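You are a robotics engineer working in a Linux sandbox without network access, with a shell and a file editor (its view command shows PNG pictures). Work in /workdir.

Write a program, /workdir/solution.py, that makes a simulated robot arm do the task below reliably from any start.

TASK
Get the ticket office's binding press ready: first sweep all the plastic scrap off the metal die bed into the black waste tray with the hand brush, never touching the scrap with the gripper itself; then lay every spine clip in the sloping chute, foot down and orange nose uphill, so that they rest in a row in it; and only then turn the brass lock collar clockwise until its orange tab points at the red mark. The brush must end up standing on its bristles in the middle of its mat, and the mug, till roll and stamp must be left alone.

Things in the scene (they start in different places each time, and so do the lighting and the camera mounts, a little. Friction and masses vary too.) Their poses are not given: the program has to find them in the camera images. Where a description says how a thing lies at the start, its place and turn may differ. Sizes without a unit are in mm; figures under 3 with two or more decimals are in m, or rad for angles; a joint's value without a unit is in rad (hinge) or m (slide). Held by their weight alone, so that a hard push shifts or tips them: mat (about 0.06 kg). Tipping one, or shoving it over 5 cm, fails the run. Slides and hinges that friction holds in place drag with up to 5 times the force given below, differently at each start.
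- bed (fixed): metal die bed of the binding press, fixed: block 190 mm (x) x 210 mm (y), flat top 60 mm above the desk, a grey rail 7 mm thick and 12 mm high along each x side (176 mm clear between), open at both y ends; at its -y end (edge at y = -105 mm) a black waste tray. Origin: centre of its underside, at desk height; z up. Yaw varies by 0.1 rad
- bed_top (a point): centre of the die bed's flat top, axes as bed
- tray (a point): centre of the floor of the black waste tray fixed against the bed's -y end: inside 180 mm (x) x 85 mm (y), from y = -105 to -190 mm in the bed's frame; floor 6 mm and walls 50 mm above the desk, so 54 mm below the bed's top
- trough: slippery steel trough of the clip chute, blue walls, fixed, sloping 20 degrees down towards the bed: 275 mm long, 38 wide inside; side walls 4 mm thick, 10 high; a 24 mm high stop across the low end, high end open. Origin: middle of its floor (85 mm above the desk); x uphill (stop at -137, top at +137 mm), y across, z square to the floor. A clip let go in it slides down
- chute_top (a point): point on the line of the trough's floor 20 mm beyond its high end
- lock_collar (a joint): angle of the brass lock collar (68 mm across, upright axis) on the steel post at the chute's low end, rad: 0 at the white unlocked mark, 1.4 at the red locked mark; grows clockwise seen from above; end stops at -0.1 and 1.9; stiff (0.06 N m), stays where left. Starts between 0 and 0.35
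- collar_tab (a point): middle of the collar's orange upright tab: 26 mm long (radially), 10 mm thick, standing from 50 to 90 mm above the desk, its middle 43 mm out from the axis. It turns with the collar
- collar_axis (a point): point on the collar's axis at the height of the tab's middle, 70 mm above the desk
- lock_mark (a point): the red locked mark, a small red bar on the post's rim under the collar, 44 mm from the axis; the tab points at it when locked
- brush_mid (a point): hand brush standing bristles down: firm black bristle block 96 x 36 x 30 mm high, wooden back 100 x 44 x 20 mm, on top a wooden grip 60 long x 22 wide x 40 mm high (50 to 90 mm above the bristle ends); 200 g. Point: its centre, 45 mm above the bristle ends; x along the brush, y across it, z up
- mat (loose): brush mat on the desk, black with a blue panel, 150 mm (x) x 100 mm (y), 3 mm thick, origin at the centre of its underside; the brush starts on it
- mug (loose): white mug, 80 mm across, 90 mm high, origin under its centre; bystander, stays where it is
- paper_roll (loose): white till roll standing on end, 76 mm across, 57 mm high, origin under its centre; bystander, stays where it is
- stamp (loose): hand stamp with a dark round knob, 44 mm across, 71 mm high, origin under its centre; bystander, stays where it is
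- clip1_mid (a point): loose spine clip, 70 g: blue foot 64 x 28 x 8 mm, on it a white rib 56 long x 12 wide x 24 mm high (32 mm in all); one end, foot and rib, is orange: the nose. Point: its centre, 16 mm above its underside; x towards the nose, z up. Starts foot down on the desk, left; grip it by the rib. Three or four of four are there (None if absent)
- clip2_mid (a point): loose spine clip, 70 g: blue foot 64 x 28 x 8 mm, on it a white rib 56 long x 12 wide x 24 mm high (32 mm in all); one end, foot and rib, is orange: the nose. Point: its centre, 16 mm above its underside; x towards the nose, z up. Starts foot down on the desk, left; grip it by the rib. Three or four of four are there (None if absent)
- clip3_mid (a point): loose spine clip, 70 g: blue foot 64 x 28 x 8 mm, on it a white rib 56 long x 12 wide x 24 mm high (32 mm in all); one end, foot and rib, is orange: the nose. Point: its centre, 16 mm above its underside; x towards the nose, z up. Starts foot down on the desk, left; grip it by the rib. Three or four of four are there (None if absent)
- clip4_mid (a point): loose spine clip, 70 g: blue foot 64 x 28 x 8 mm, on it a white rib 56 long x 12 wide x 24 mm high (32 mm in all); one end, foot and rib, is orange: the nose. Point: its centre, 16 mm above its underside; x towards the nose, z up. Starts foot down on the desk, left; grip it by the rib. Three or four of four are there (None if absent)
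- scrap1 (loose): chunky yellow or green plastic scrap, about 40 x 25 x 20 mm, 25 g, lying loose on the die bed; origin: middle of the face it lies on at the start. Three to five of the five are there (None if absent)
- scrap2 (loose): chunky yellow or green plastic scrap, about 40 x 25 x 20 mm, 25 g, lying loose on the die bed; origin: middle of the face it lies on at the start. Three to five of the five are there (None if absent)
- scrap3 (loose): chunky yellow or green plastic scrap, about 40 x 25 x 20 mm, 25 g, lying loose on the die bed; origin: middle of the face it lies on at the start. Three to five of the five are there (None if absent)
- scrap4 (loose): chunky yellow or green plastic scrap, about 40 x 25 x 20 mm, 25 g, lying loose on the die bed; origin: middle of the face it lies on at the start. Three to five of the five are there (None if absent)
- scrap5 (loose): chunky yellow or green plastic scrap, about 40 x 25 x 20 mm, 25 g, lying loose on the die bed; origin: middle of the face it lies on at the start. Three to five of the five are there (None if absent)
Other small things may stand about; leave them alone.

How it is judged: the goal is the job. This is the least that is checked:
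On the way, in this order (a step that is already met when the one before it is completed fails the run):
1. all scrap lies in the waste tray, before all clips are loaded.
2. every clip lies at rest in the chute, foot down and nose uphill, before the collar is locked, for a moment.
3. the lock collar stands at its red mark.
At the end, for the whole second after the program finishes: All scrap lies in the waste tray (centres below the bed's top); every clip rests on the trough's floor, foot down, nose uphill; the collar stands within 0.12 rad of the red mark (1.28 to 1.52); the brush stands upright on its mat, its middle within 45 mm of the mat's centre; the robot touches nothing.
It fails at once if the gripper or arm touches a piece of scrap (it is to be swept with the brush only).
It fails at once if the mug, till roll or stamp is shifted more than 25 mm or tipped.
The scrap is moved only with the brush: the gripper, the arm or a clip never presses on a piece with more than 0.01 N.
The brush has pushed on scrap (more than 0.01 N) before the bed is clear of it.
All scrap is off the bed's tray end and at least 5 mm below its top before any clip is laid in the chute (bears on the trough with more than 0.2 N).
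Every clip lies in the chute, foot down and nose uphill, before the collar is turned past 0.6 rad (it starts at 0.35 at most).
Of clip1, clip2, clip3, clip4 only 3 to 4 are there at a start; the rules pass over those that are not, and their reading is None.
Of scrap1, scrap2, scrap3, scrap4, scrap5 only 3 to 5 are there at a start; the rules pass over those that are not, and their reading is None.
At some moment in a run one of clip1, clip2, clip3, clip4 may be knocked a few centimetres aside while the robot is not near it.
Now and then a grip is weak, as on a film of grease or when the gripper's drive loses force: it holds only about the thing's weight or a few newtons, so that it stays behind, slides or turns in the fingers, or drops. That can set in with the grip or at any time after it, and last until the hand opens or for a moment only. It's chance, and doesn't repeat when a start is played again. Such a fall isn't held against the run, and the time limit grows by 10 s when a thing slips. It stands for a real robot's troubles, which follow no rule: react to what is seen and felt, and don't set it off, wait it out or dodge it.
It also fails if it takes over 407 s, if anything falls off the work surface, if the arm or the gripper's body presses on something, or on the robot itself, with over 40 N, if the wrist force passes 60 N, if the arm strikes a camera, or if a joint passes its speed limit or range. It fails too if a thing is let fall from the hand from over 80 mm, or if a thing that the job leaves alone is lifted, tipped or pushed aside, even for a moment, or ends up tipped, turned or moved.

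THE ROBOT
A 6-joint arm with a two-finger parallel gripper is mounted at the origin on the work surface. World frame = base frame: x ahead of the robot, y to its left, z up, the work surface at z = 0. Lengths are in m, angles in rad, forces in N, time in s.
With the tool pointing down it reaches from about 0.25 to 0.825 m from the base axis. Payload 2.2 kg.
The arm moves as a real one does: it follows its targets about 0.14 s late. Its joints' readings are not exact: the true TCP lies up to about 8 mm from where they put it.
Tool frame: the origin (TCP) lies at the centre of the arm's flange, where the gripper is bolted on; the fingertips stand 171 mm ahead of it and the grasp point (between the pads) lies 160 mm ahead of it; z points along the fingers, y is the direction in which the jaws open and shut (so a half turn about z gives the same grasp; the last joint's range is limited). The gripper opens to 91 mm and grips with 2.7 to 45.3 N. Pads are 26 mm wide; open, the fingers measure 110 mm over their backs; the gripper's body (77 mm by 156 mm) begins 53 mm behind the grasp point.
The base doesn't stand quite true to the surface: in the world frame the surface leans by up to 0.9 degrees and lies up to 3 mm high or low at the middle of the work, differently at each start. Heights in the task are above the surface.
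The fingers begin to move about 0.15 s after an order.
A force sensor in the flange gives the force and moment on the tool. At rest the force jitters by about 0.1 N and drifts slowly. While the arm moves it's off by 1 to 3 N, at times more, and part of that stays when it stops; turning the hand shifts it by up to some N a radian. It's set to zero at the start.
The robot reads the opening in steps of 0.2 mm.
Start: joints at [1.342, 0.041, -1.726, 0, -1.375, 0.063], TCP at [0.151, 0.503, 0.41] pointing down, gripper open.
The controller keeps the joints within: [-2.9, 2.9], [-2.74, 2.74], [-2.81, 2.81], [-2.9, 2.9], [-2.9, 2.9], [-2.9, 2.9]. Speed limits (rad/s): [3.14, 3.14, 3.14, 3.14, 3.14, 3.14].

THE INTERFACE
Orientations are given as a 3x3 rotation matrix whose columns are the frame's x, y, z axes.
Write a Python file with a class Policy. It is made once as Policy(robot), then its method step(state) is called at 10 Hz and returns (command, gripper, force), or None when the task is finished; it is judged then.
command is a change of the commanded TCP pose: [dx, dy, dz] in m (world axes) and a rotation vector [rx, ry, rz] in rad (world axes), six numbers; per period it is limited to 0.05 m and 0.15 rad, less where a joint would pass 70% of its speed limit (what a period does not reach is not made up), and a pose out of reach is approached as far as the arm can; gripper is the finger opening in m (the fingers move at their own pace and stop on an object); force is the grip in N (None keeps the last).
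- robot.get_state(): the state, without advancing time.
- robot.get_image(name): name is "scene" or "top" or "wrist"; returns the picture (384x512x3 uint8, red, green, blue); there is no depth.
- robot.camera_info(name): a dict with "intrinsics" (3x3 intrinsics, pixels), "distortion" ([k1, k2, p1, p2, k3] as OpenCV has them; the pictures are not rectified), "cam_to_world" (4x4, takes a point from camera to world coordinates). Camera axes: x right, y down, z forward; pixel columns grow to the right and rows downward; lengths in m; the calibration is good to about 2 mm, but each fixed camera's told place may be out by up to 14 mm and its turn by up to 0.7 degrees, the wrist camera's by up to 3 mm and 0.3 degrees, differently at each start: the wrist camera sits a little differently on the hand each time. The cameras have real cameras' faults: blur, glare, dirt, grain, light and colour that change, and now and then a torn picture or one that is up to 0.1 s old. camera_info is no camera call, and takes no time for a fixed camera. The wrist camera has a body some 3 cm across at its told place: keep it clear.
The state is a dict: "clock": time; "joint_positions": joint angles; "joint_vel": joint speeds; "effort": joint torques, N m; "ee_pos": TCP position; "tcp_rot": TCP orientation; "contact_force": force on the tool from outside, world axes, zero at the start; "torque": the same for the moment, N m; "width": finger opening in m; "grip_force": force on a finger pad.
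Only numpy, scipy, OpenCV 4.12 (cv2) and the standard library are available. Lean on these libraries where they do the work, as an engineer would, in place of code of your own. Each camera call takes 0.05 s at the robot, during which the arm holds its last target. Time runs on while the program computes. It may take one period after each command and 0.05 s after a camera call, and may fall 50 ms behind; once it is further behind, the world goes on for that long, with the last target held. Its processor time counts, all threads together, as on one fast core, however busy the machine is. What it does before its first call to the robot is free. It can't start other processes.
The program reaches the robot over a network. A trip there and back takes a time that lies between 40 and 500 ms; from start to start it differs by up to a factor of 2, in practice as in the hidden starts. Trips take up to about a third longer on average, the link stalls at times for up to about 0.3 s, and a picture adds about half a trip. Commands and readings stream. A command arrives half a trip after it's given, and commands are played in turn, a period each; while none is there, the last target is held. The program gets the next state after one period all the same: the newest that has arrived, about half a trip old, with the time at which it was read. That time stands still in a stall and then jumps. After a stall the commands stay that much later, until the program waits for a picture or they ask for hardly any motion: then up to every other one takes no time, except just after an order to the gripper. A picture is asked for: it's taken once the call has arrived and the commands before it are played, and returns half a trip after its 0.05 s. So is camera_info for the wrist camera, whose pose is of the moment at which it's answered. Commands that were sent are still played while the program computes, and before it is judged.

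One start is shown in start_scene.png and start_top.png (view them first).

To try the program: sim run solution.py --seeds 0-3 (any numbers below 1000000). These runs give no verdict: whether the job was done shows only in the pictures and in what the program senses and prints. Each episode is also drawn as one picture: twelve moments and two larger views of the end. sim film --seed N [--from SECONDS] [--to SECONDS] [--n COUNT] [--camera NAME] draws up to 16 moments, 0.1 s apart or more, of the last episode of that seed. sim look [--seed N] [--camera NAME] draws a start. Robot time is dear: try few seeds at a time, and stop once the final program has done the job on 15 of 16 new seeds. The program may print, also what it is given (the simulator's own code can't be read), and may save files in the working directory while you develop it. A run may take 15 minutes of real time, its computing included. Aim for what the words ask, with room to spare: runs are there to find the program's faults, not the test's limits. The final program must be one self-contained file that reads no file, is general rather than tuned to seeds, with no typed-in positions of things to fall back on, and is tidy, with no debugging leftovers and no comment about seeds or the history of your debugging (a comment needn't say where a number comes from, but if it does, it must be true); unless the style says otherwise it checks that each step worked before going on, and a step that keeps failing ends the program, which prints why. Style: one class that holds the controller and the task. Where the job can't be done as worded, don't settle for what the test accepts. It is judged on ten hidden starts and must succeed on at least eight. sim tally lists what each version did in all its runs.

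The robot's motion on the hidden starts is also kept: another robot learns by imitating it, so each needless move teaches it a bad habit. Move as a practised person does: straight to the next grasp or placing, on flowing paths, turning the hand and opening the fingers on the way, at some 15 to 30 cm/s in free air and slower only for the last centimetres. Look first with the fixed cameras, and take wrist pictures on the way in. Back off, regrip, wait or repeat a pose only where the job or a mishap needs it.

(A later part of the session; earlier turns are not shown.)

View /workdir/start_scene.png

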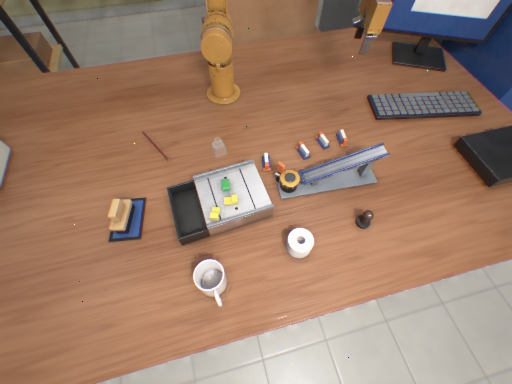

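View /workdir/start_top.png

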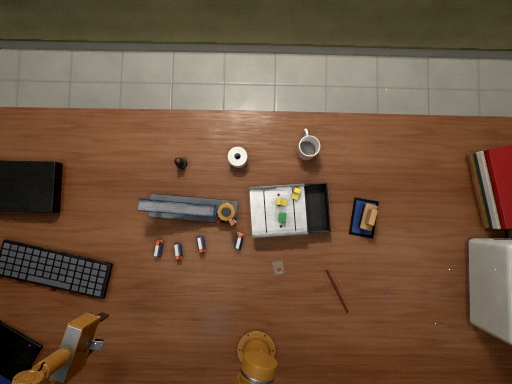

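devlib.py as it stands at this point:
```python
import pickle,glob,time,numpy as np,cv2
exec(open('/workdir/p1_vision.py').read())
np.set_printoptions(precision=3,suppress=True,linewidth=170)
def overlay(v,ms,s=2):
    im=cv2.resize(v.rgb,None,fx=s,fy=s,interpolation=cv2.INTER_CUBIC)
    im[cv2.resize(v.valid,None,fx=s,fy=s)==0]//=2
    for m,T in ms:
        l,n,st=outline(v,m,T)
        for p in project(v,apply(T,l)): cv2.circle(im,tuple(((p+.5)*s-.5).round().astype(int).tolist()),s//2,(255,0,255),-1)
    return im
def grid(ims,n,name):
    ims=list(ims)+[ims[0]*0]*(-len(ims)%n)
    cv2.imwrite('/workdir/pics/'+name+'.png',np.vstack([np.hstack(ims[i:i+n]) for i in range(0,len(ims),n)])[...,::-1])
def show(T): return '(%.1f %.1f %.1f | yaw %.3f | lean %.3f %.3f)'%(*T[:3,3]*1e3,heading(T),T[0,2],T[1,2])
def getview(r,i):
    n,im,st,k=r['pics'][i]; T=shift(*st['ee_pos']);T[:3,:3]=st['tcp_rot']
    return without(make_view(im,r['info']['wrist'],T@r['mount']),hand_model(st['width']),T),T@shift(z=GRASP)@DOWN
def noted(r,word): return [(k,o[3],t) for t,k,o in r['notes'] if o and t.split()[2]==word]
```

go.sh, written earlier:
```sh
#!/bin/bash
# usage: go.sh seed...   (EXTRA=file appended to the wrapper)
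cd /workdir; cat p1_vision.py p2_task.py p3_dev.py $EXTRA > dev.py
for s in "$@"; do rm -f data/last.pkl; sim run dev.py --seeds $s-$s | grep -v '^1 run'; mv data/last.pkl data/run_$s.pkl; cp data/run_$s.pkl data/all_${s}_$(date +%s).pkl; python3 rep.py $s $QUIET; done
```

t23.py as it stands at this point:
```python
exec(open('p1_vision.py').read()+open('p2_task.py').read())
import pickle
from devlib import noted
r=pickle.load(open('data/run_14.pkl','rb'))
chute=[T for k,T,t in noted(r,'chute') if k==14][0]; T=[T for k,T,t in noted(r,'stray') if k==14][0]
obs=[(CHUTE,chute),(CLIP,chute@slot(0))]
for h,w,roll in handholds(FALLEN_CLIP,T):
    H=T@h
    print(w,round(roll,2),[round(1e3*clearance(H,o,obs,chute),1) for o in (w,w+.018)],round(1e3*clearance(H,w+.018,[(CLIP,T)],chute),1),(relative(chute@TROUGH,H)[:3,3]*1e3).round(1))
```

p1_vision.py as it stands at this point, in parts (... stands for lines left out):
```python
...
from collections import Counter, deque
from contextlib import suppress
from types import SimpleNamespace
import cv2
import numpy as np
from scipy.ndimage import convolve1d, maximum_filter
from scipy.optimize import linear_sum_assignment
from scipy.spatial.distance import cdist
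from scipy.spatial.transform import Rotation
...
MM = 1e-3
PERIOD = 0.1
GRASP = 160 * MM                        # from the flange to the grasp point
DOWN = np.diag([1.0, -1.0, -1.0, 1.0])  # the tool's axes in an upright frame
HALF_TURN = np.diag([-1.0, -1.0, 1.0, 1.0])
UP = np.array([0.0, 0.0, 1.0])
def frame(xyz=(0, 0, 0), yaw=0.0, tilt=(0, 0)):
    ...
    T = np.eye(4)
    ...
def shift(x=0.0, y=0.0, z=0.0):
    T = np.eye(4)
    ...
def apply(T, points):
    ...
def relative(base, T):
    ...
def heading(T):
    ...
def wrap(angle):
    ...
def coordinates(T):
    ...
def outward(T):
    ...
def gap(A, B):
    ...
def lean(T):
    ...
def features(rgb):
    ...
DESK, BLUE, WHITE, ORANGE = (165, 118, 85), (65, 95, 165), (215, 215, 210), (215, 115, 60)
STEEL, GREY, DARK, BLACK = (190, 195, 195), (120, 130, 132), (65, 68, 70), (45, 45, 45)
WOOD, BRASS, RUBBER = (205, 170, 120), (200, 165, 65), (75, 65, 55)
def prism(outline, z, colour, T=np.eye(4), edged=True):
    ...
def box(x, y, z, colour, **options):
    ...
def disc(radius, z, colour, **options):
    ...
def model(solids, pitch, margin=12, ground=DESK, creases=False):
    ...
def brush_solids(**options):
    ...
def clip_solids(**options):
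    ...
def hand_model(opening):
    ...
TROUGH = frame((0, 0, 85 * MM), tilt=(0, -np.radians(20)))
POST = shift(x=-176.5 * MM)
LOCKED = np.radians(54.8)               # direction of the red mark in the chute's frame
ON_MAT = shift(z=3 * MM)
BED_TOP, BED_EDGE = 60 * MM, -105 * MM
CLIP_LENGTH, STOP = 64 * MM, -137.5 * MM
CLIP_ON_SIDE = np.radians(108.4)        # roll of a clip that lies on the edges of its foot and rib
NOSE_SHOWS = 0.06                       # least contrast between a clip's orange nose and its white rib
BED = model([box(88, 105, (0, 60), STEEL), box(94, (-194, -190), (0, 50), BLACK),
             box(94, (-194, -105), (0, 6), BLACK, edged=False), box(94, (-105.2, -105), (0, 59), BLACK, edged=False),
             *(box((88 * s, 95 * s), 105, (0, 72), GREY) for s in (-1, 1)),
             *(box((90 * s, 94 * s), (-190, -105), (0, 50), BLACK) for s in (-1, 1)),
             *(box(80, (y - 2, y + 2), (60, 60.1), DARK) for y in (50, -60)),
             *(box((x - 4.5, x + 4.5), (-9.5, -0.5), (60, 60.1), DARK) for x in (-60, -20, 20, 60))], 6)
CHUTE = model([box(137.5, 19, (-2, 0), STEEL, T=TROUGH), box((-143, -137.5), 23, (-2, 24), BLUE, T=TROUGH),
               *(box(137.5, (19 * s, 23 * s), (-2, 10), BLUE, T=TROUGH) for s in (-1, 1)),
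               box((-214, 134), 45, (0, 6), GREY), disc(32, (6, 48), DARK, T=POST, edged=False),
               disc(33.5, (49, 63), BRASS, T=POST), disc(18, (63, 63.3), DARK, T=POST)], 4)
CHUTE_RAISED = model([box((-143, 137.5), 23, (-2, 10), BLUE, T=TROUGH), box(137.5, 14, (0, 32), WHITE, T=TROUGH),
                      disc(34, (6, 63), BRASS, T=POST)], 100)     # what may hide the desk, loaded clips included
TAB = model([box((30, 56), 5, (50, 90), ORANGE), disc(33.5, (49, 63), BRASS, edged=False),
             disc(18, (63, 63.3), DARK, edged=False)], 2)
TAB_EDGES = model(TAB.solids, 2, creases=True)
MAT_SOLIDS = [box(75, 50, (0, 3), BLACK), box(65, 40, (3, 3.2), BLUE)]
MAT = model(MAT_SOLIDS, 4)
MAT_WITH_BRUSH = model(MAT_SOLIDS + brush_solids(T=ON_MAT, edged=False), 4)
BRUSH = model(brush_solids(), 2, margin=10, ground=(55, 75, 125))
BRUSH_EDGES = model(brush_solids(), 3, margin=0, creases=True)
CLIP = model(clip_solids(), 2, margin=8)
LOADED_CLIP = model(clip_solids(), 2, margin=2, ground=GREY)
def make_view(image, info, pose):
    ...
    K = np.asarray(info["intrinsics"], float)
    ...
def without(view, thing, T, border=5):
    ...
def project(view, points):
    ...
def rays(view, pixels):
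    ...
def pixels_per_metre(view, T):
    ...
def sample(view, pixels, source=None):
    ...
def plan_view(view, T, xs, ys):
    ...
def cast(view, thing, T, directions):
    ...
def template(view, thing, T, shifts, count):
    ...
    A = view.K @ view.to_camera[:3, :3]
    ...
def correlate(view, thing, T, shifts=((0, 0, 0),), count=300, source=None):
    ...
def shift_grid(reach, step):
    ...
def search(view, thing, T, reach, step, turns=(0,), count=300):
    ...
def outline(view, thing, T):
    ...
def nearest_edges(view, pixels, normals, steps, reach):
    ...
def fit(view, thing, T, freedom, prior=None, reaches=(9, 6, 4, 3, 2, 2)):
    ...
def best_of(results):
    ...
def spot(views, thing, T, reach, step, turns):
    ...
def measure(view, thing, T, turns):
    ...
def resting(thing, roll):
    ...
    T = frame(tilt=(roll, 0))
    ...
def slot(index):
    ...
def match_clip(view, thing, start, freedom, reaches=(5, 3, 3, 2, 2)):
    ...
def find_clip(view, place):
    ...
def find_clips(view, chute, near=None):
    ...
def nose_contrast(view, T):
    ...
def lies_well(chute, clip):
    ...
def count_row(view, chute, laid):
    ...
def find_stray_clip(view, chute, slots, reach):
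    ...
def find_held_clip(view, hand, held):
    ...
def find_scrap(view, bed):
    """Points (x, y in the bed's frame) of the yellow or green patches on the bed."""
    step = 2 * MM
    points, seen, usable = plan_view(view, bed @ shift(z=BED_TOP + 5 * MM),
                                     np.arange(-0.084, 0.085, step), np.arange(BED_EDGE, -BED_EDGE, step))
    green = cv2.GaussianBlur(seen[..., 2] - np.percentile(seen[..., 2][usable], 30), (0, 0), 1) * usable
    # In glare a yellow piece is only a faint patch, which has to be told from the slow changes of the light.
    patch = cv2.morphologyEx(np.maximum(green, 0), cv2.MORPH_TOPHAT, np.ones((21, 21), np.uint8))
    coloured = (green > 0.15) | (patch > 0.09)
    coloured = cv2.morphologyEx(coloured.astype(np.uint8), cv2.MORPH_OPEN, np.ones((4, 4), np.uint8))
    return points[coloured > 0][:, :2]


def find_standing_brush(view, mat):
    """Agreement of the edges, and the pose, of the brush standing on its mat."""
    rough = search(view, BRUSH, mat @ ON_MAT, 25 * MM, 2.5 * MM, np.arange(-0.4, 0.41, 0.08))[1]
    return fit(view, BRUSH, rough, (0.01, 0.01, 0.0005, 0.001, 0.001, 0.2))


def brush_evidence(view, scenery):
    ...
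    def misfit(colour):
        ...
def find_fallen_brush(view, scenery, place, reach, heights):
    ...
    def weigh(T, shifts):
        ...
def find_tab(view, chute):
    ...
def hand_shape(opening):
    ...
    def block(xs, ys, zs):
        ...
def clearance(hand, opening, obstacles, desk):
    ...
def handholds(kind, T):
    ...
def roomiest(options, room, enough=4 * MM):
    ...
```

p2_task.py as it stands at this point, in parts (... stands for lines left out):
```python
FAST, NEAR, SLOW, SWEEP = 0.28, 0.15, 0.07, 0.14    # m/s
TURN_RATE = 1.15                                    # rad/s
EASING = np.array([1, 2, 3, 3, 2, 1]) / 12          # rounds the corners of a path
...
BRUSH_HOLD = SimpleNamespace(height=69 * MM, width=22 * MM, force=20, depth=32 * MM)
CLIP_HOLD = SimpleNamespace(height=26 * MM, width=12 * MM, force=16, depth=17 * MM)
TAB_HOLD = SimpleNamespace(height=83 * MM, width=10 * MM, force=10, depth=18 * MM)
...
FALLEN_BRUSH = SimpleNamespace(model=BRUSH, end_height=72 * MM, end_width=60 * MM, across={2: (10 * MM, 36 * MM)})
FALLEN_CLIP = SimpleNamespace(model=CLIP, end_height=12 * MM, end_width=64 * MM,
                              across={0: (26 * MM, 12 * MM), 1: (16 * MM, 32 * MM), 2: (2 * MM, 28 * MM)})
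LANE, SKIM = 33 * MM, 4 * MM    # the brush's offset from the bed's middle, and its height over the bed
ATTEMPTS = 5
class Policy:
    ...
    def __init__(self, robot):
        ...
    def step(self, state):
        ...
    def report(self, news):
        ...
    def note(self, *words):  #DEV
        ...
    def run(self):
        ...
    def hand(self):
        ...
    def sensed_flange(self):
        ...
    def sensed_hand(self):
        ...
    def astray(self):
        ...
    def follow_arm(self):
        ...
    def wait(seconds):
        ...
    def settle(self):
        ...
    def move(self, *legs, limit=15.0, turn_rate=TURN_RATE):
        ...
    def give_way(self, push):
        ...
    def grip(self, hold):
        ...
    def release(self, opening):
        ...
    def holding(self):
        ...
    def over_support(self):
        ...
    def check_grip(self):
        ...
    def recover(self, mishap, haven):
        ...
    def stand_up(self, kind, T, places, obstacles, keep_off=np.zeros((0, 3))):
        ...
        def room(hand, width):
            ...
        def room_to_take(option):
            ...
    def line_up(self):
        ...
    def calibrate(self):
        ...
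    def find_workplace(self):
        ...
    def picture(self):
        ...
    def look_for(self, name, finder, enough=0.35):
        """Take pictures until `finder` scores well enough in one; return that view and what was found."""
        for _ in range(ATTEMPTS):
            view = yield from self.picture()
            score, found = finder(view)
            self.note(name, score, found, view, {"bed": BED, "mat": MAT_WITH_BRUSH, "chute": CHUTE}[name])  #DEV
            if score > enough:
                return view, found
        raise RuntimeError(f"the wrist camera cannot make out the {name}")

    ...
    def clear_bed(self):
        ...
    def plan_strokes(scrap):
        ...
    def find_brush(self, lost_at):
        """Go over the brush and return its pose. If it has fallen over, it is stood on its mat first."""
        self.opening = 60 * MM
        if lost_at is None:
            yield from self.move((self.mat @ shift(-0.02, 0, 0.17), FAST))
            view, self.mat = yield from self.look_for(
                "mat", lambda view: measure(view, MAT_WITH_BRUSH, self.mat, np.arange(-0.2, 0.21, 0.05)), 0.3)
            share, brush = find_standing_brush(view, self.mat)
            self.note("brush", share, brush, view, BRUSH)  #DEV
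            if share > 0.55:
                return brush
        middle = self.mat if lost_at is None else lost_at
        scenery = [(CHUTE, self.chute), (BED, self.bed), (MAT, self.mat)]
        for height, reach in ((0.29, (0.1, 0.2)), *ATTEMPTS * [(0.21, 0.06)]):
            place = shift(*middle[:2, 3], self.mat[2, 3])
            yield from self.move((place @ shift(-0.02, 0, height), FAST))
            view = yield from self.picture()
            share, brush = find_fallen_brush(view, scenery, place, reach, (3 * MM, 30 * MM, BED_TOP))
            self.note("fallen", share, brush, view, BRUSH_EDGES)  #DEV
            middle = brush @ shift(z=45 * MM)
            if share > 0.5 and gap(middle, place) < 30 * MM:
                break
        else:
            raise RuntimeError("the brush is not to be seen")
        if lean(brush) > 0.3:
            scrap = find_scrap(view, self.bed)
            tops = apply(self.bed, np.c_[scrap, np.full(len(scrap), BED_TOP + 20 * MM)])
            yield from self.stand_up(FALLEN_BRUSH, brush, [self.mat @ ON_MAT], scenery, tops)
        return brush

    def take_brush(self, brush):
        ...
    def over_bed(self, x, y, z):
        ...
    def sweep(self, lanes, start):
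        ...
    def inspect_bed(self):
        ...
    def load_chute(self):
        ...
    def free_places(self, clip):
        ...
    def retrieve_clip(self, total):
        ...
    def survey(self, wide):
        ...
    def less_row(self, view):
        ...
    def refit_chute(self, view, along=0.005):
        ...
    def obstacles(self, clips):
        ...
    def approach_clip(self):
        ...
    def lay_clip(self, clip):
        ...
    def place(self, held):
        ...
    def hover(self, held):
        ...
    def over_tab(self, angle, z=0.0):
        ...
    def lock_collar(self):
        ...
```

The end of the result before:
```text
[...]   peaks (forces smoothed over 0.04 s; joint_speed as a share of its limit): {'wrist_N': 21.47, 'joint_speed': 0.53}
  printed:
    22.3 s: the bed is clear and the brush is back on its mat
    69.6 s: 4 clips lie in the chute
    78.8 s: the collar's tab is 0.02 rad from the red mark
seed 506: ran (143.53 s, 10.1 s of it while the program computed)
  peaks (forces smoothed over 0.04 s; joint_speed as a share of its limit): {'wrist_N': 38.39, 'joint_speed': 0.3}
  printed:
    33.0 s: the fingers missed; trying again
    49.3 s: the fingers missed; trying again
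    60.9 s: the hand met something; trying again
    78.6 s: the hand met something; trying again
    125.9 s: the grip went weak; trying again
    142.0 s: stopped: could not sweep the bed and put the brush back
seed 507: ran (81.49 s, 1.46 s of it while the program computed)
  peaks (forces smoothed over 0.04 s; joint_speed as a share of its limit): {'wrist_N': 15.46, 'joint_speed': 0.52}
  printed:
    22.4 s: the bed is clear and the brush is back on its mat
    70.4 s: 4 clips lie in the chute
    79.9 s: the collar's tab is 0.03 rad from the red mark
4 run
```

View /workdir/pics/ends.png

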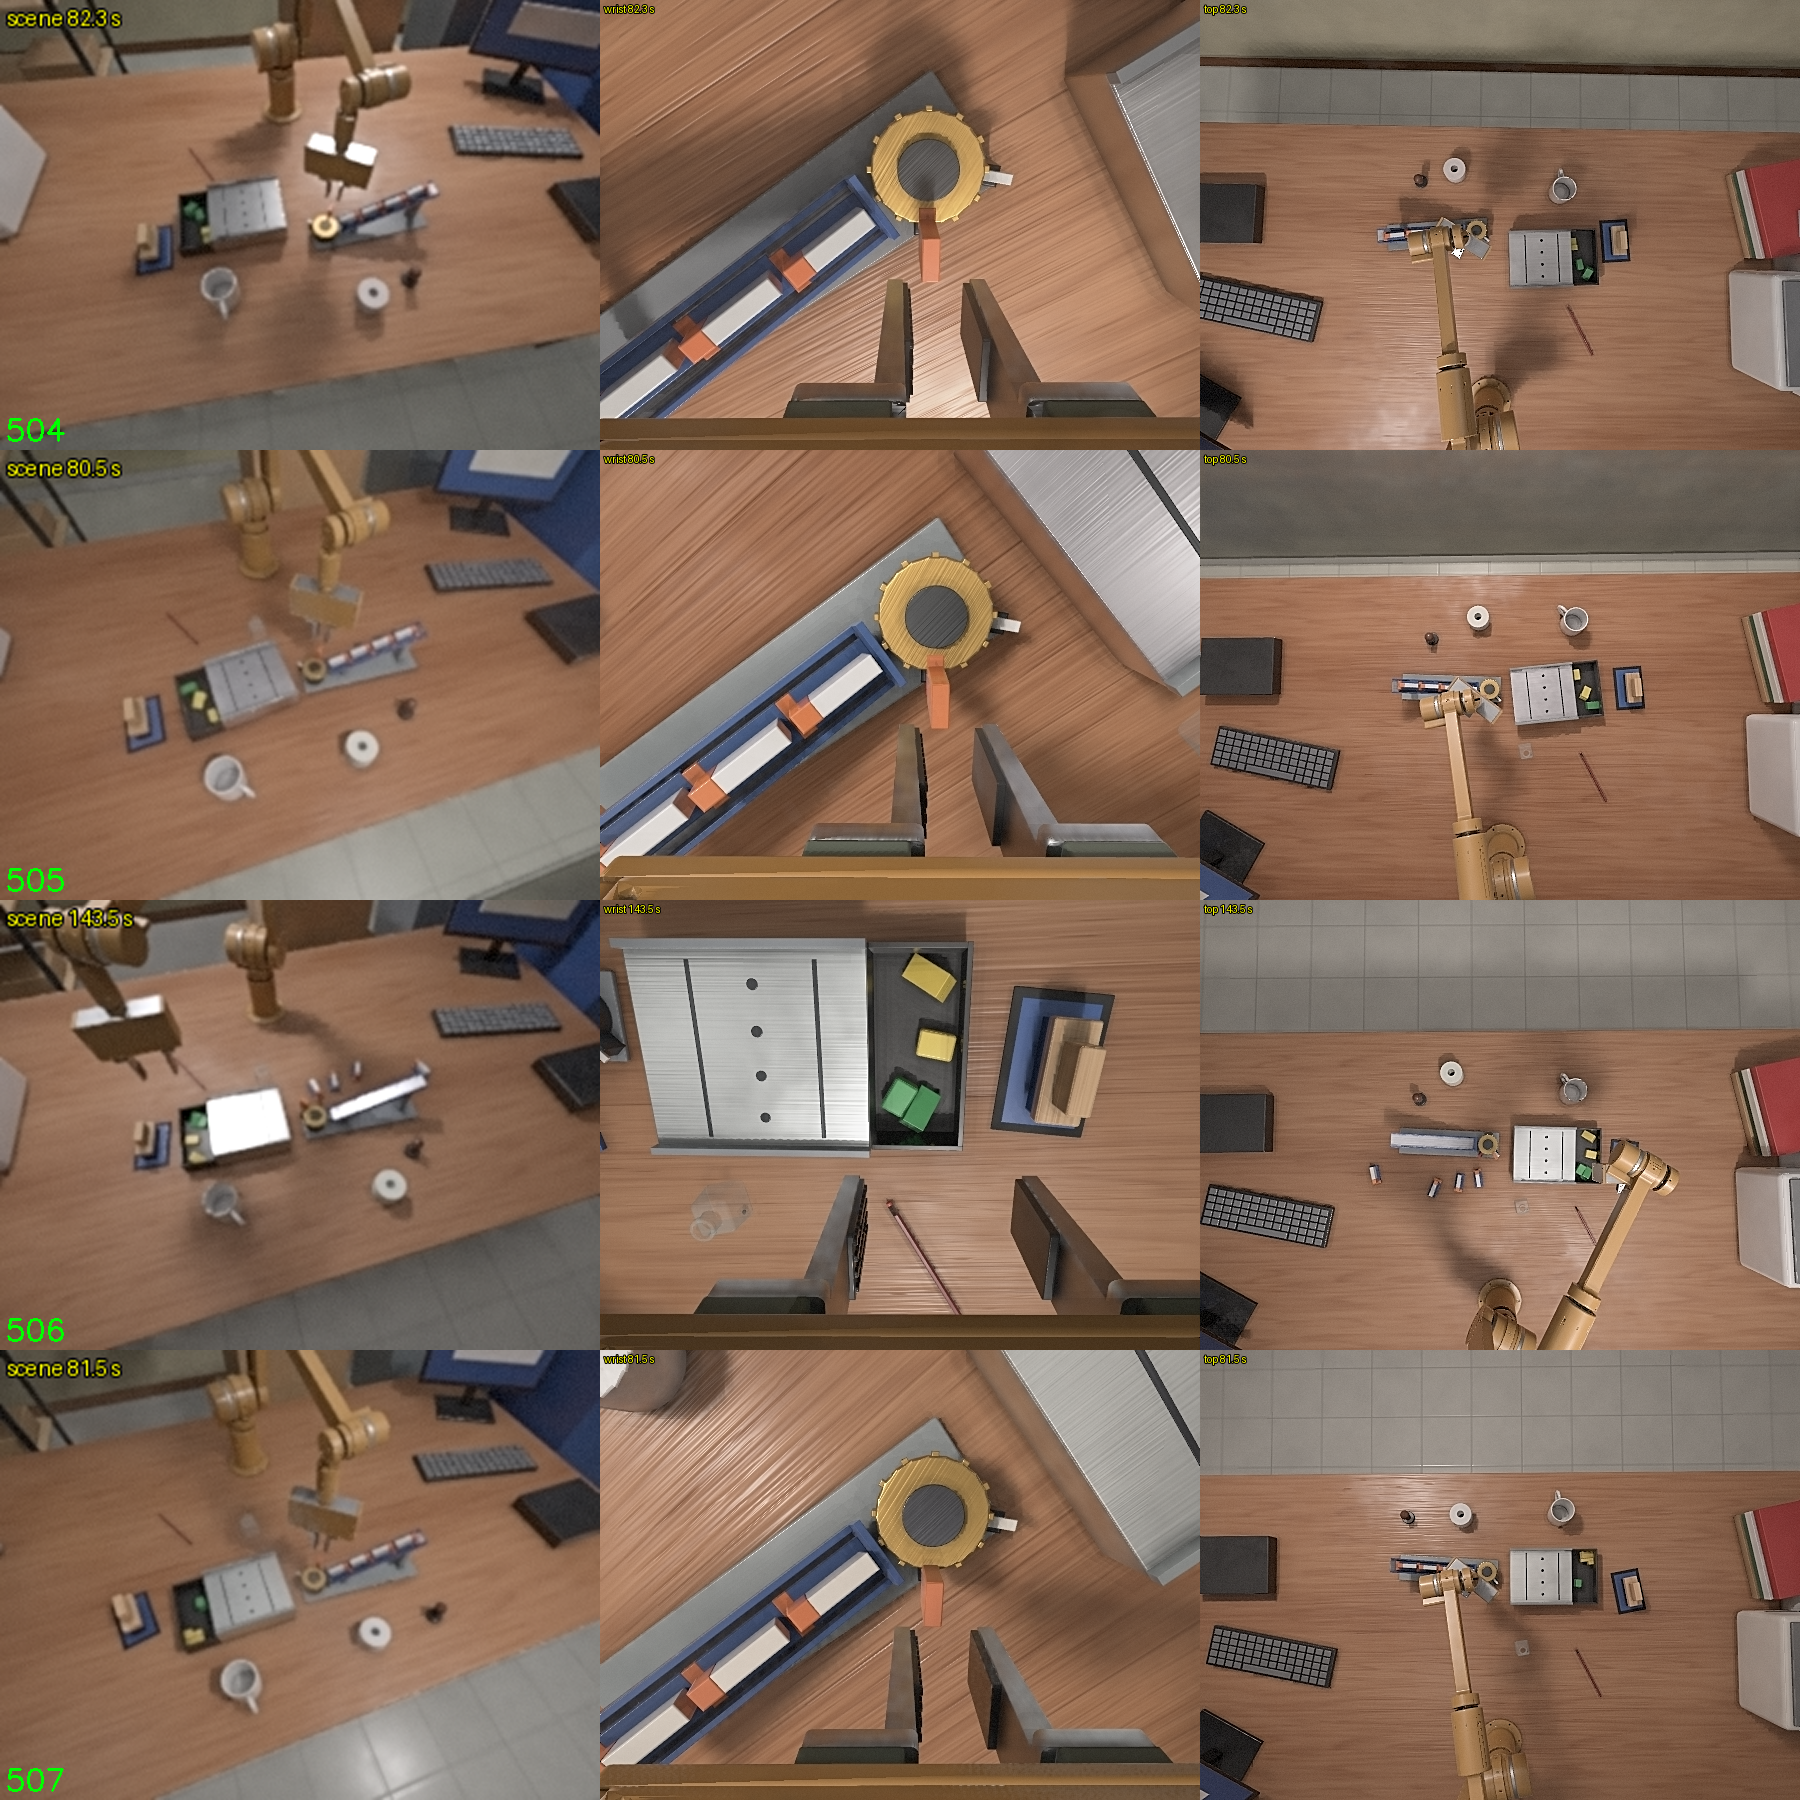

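```bash
cd /workdir; cat > stop35.txt <<'E'
    def step(s,st,_base=step):
        if st['clock']>36: s.job=iter(())
        return _base(s,st)
E
EXTRA=stop35.txt ./go.sh 506
```

View /workdir/pics/run_506.png

```text
seed 506: ran (37.73 s, 0.47 s of it while the program computed)
  peaks (forces smoothed over 0.04 s; joint_speed as a share of its limit): {'wrist_N': 3.27, 'joint_speed': 0.25}
seed 506 drawn, picture: /workdir/pics/film_80_506.png
   0.0 #0 fingers 0.496 (-0.6 -0.9 -2.2|0.000|-0.000 0.000)
   0.0 #2 spot 0.733 0.683 0.718
   6.2 #3 bed 0.562 (509.7 -156.0 7.9|-0.037|-0.003 -0.008)
   6.2 #3 scrap 1379 [0.08  0.103]
   8.7 #4 mat 0.568 (480.6 -445.1 12.2|-0.130|-0.002 0.001)
   8.7 #4 brush 0.688 (489.6 -448.1 15.3|0.027|-0.002 0.001)
   10.9 #4 grip 22.000 20.138
   21.9 #5 bed 0.682 (510.3 -154.6 5.6|-0.037|-0.003 -0.010)
   21.9 #5 parked 117 0.552 1.206 (480.3 -446.3 15.3|-0.133|-0.002 0.001)
   24.2 #6 mat 0.698 (480.7 -445.0 12.9|-0.128|-0.002 0.002)
   24.2 #6 brush 0.552 (480.7 -445.4 16.0|-0.132|-0.002 0.002)
   26.4 #6 grip 22.000 19.983
```

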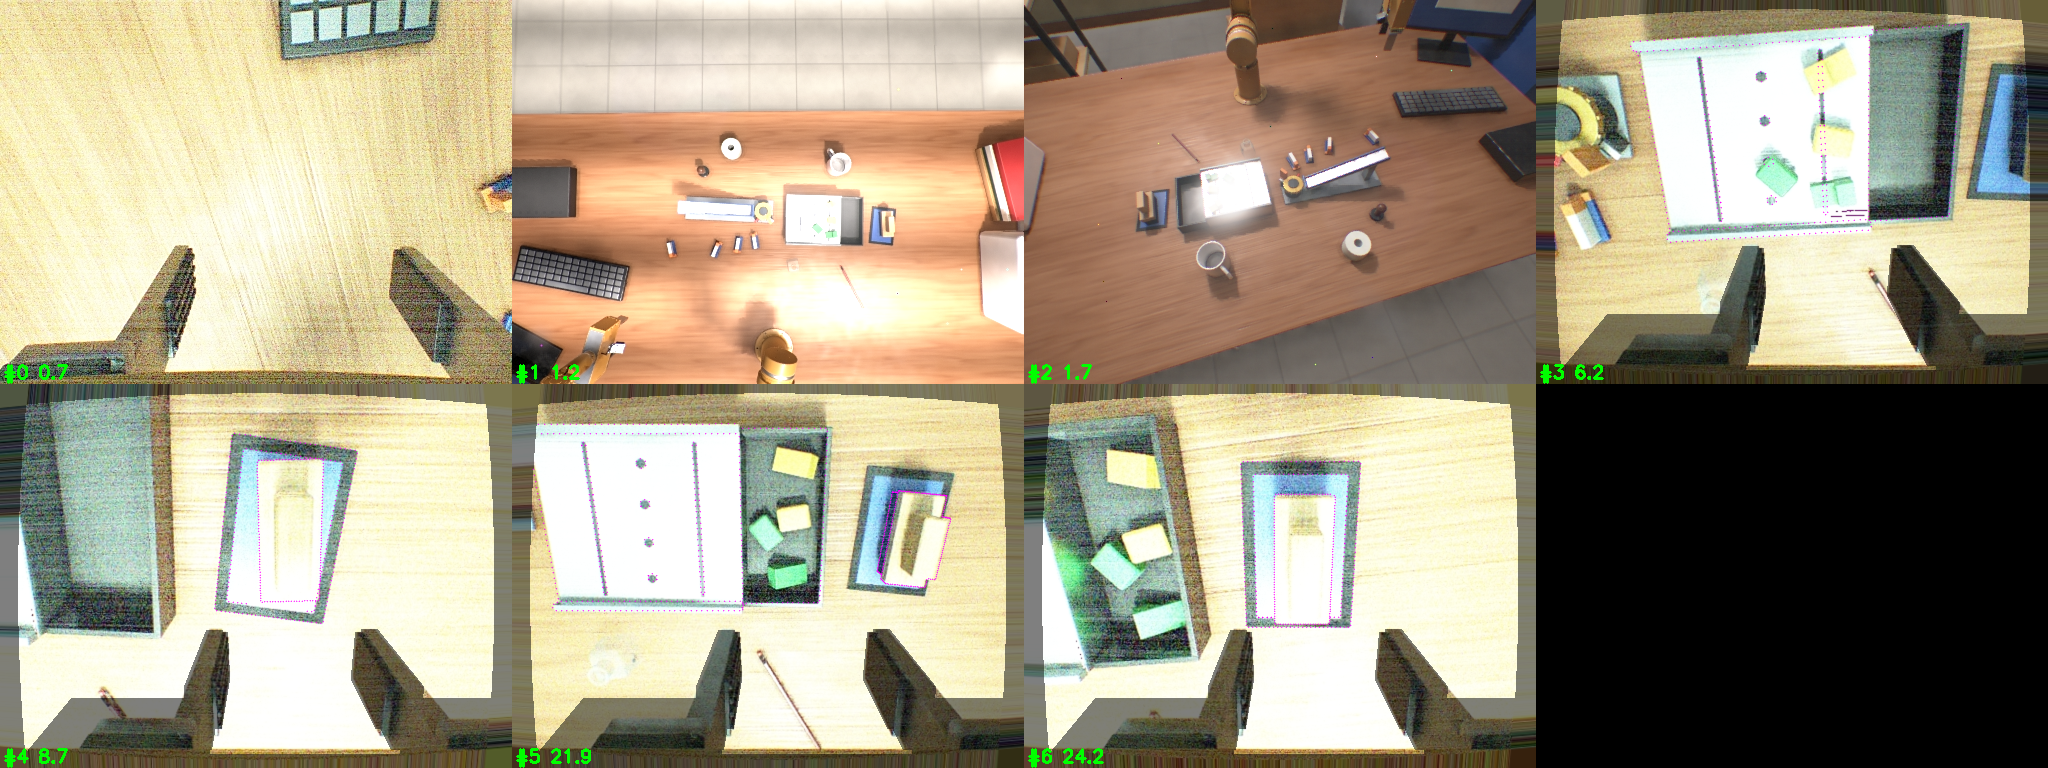

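```bash
cd /workdir; cat > t34.py <<'E'
from devlib import *
seen_=set()
E7=cv2.getStructuringElement(cv2.MORPH_ELLIPSE,(7,7))
for f in sorted(glob.glob('data/all_*.pkl'))[::-1]:
    try: r=pickle.load(open(f,'rb')); r['mount']
    except Exception: continue
    s=f[9:-15]
    for n,(k,bed,t) in enumerate(noted(r,'bed')):
        v,_=getview(r,k); step=2*MM
        pts,seen,us=plan_view(v,bed@shift(z=BED_TOP+5*MM),np.arange(-.084,.085,step),np.arange(BED_EDGE,-BED_EDGE,step))
        g=(seen[...,2]-np.percentile(seen[...,2][us],30))*us; g=g.astype(np.float32); m=cv2.medianBlur(g,3)
        o4=cv2.morphologyEx(g,cv2.MORPH_OPEN,np.ones((4,4),np.uint8)); o7=cv2.morphologyEx(m,cv2.MORPH_OPEN,E7,borderType=cv2.BORDER_CONSTANT,borderValue=0)
        nn,lab=cv2.connectedComponents((o7>.06).astype(np.uint8))
        print(s,k,'EMPTY' if n else 'full ','o4 %.3f o7 %.3f'%(o4.max(),o7.max()),sorted(round(float(o7[lab==i].max()),2) for i in range(1,nn)))
    ms=noted(r,'mat')
    for k,T,t in noted(r,'fallen'):
        sh,b=find_standing_brush(getview(r,k)[0],ms[0][1]); print('      fallen',s,k,'lean %.1f gap %.0f standing share %.2f corr %.2f'%(lean(T),gap(T@shift(z=.045),ms[0][1])*1e3,sh,correlate(getview(r,k)[0],BRUSH,b)[0]))
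    if s in('506','0','214'):
      for k,T,t in ms:
        sh,b=find_standing_brush(getview(r,k)[0],T); print('      up',s,k,'%.2f corr %.2f'%(sh,correlate(getview(r,k)[0],BRUSH,b)[0]))
E
python3 t34.py; ls data/dropb*
```

```text
9 3 full  o4 0.639 o7 0.613 [0.22, 0.22, 0.61]
8 3 full  o4 0.610 o7 0.587 [0.24, 0.29, 0.3, 0.43, 0.59]
8 7 EMPTY o4 0.018 o7 0.017 []
      fallen 8 5 lean 0.0 gap 151 standing share 0.35 corr 0.28
      fallen 8 6 lean 0.0 gap 152 standing share 0.09 corr 0.23
8 3 full  o4 0.634 o7 0.615 [0.24, 0.29, 0.3, 0.47, 0.61]
7 3 full  o4 0.715 o7 0.710 [0.29, 0.3, 0.31, 0.64, 0.71]
7 9 EMPTY o4 0.024 o7 0.023 []
      fallen 7 6 lean 1.6 gap 30 standing share 0.29 corr 0.26
      fallen 7 7 lean 1.6 gap 32 standing share 0.13 corr 0.30
7 3 full  o4 0.706 o7 0.701 [0.3, 0.31, 0.32, 0.63, 0.7]
6 3 full  o4 0.546 o7 0.519 [0.26, 0.3, 0.4, 0.52]
6 5 EMPTY o4 0.031 o7 0.030 []
5 3 full  o4 0.638 o7 0.636 [0.23, 0.24, 0.24, 0.63, 0.64]
5 6 EMPTY o4 0.012 o7 0.003 []
506 3 full  o4 0.395 o7 0.369 [0.15, 0.2, 0.21, 0.37]
506 5 EMPTY o4 0.137 o7 0.019 []
      up 506 4 0.69 corr 0.50
      up 506 6 0.55 corr 0.47
4 3 full  o4 0.719 o7 0.680 [0.3, 0.3, 0.33, 0.68, 0.68]
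400 3 full  o4 0.617 o7 0.554 [0.53, 0.55]
3 3 full  o4 0.703 o7 0.696 [0.24, 0.26, 0.7]
2 3 full  o4 0.552 o7 0.539 [0.28, 0.29, 0.54]
214 3 full  o4 0.603 o7 0.599 [0.17, 0.2, 0.22, 0.53, 0.6]
214 5 EMPTY o4 0.013 o7 0.013 []
      up 214 4 0.95 corr 0.59
1 3 full  o4 0.519 o7 0.500 [0.33, 0.33, 0.34, 0.5]
13 3 full  o4 0.605 o7 0.603 [0.29, 0.29, 0.3, 0.6]
12 3 full  o4 0.366 o7 0.362 [0.35, 0.36, 0.36]
10 3 full  o4 0.604 o7 0.599 [0.38, 0.39, 0.58, 0.6]
10 7 EMPTY o4 0.018 o7 0.015 []
      fallen 10 5 lean 1.6 gap 322 standing share 0.00 corr -0.00
10 3 full  o4 0.604 o7 0.599 [0.38, 0.39, 0.58, 0.6]
100 3 full  o4 0.441 o7 0.438 [0.44, 0.44, 0.44]
100 5 EMPTY o4 0.030 o7 0.022 []
0 3 full  o4 0.591 o7 0.567 [0.2, 0.24, 0.57]
      up 0 4 0.78 corr 0.33
data/dropb_10.pkl
data/dropb_12.pkl
data/dropb_13.pkl
data/dropb_7.pkl
data/dropb_8.pkl
data/dropb_9.pkl
```

```bash
cd /workdir; python3 - <<'E'
s=open('p1_vision.py').read()
old=s[s.index("    green = cv2.GaussianBlur(seen[..., 2]"):s.index("def find_standing_brush")]
new='''    green = cv2.medianBlur(np.float32((seen[..., 2] - np.percentile(seen[..., 2][usable], 30)) * usable), 3)
    # The bed's holes and grooves can look green too, but they are narrower than any piece.
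    green = cv2.morphologyEx(green, cv2.MORPH_OPEN, cv2.getStructuringElement(cv2.MORPH_ELLIPSE, (7, 7)),
                             borderType=cv2.BORDER_CONSTANT, borderValue=0)
    return points[green > 0.11][:, :2]


'''
s=s.replace(old,new)
open('p1_vision.py','w').write(s)
s=open('p2_task.py').read()
s=s.replace("""            if share > 0.55:
                return brush
        middle""","""            if share > 0.45:
                return brush
        middle""")
s=s.replace("""            view = yield from self.picture()
            share, brush = find_fallen_brush(""","""            view = yield from self.picture()
            share, brush = find_standing_brush(view, self.mat)
            if share > 0.5:
                return brush
            share, brush = find_fallen_brush(""")
open('p2_task.py','w').write(s)
E
cat > t35.py <<'E'
from devlib import *
for f in sorted(glob.glob('data/dropb*')):
    r=pickle.load(open(f,'rb')); mat=noted(r,'mat')[0][1]
    print(f,[(i,round(find_standing_brush(getview(r,i)[0],mat)[0],2)) for i in range(5,len(r['pics']))])
E
python3 t35.py; ./go.sh 506
```

View /workdir/pics/run_506.png

```text
data/dropb_10.pkl [(5, np.float64(0.11))]
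data/dropb_12.pkl [(5, 0.0)]
data/dropb_13.pkl [(5, 0.0)]
data/dropb_7.pkl [(5, np.float64(0.32))]
data/dropb_8.pkl [(5, np.float64(0.0))]
data/dropb_9.pkl [(5, 0.0)]
seed 506: ran (81.93 s, 2.8 s of it while the program computed)
  peaks (forces smoothed over 0.04 s; joint_speed as a share of its limit): {'wrist_N': 19.16, 'joint_speed': 0.52}
  printed:
    21.4 s: the bed is clear and the brush is back on its mat
    71.0 s: 4 clips lie in the chute
    80.3 s: the collar's tab is 0.01 rad from the red mark
seed 506 drawn, picture: /workdir/pics/film_81_506.png
   0.0 #0 fingers 0.496 (-0.6 -0.9 -2.2|0.000|-0.000 0.000)
   0.0 #2 spot 0.733 0.683 0.718
   6.1 #3 bed 0.575 (509.5 -156.0 8.2|-0.037|-0.003 -0.009)
   6.1 #3 scrap 1159 [0.08  0.007]
   8.7 #4 mat 0.581 (480.9 -444.9 12.6|-0.130|-0.002 0.001)
   8.7 #4 brush 0.688 (489.9 -447.8 15.7|0.029|-0.002 0.001)
   11.0 #4 grip 22.000 20.125
   21.4 #5 bed 0.695 (510.3 -154.7 5.7|-0.036|-0.002 -0.011)
   21.4 #5 parked 0 0.646 1.446 (480.1 -446.1 15.7|-0.130|-0.002 0.001)
   24.9 #6 chute 0.730 (552.4 215.5 7.8|1.509|0.006 0.000)
   24.9 #6 clip (426.4 75.0 8.7|0.153|0.002 -0.006)
   24.9 #6 clip (411.3 141.8 8.8|2.958|0.000 0.006)
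   24.9 #6 clip (396.4 227.5 9.1|-0.393|-0.002 -0.006)
   24.9 #6 clip (398.0 404.0 9.2|-2.917|-0.002 0.006)
   24.9 #6 row 0 tab 0.144
   27.8 #7 near (412.7 140.2 8.5|2.975|0.000 0.006)
   27.8 #7 near (428.3 74.6 10.3|0.144|0.002 -0.006)
   27.8 #7 plan 12.911 0.044 0.000
   30.1 #7 grip 11.800 15.986
   33.2 #8 held (0.0 0.2 -26.0|0.000|-0.000 -0.000) (543.8 133.6 84.3|1.506|-0.016 -0.342)
   33.2 #8 trough 0.862 (0.3 -0.9 -1.4|0.002|0.001 0.005) (553.6 216.2 6.5|1.510|0.001 0.002)
   33.2 #8 change 1.074 [ 0.929  0.755 -1.167]
   37.9 #9 near (396.3 226.3 7.8|-0.386|0.002 -0.001)
   37.9 #9 near (411.0 141.3 7.7|2.957|-0.002 0.001)
   37.9 #9 plan 15.923 0.044 0.000
   40.2 #9 grip 12.000 15.994
   43.5 #10 held (-0.0 -0.2 -26.0|3.142|0.000 -0.000) (548.5 193.2 104.8|1.508|-0.020 -0.338)
   43.5 #10 trough 0.749 (0.0 1.6 0.1|0.002|0.001 -0.002) (551.7 216.2 6.6|1.512|0.002 0.003)
   43.5 #10 change -1.316 [-1.427  0.115  0.103]
   47.9 #11 near (394.6 227.6 7.7|-0.403|0.002 -0.003)
   47.9 #11 plan 15.607 0.044 0.000
   50.2 #11 grip 12.000 15.996
   53.8 #12 held (0.0 -0.2 -26.0|-0.000|-0.000 -0.000) (551.1 253.3 126.7|1.510|-0.019 -0.340)
   53.8 #12 trough 0.855 (1.0 -0.2 -0.6|-0.001|0.001 0.002) (552.1 217.3 6.4|1.510|0.001 0.004)
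   53.8 #12 change 0.573 [ 0.087  1.214 -0.256]
   58.2 #13 near (440.7 436.3 7.0|-2.934|0.004 0.000)
   58.2 #13 plan 16.242 0.044 0.000
   60.6 #13 grip 11.800 15.999
   64.1 #14 held (0.0 -0.0 -26.0|3.142|-0.000 0.000) (554.8 314.4 148.1|1.510|-0.020 -0.336)
   64.1 #14 trough 0.651 (-0.4 1.5 -0.0|-0.005|0.001 0.001) (550.1 216.9 6.2|1.506|0.002 0.005)
   64.1 #14 change -1.386 [-1.418 -0.299 -0.171]
   68.9 #15 chute 0.738 (553.2 215.4 6.4|1.509|0.001 0.004)
   68.9 #15 row 0 tab 0.141
   71.0 #16 chute 0.717 (553.1 216.3 5.8|1.508|-0.002 0.002)
   73.7 #17 chute 0.707 (555.2 214.6 5.9|1.507|-0.002 0.003)
   73.7 #17 tab 0.565 0.150 (544.0 38.5 6.3|-2.569|-0.002 0.003)
   75.8 #17 grip 10.000 9.979
   80.3 #18 chute 0.719 (553.9 212.6 6.1|1.512|-0.004 0.003)
   80.3 #18 tab 0.557 1.410 (543.6 36.5 6.6|2.459|-0.004 0.003)
```

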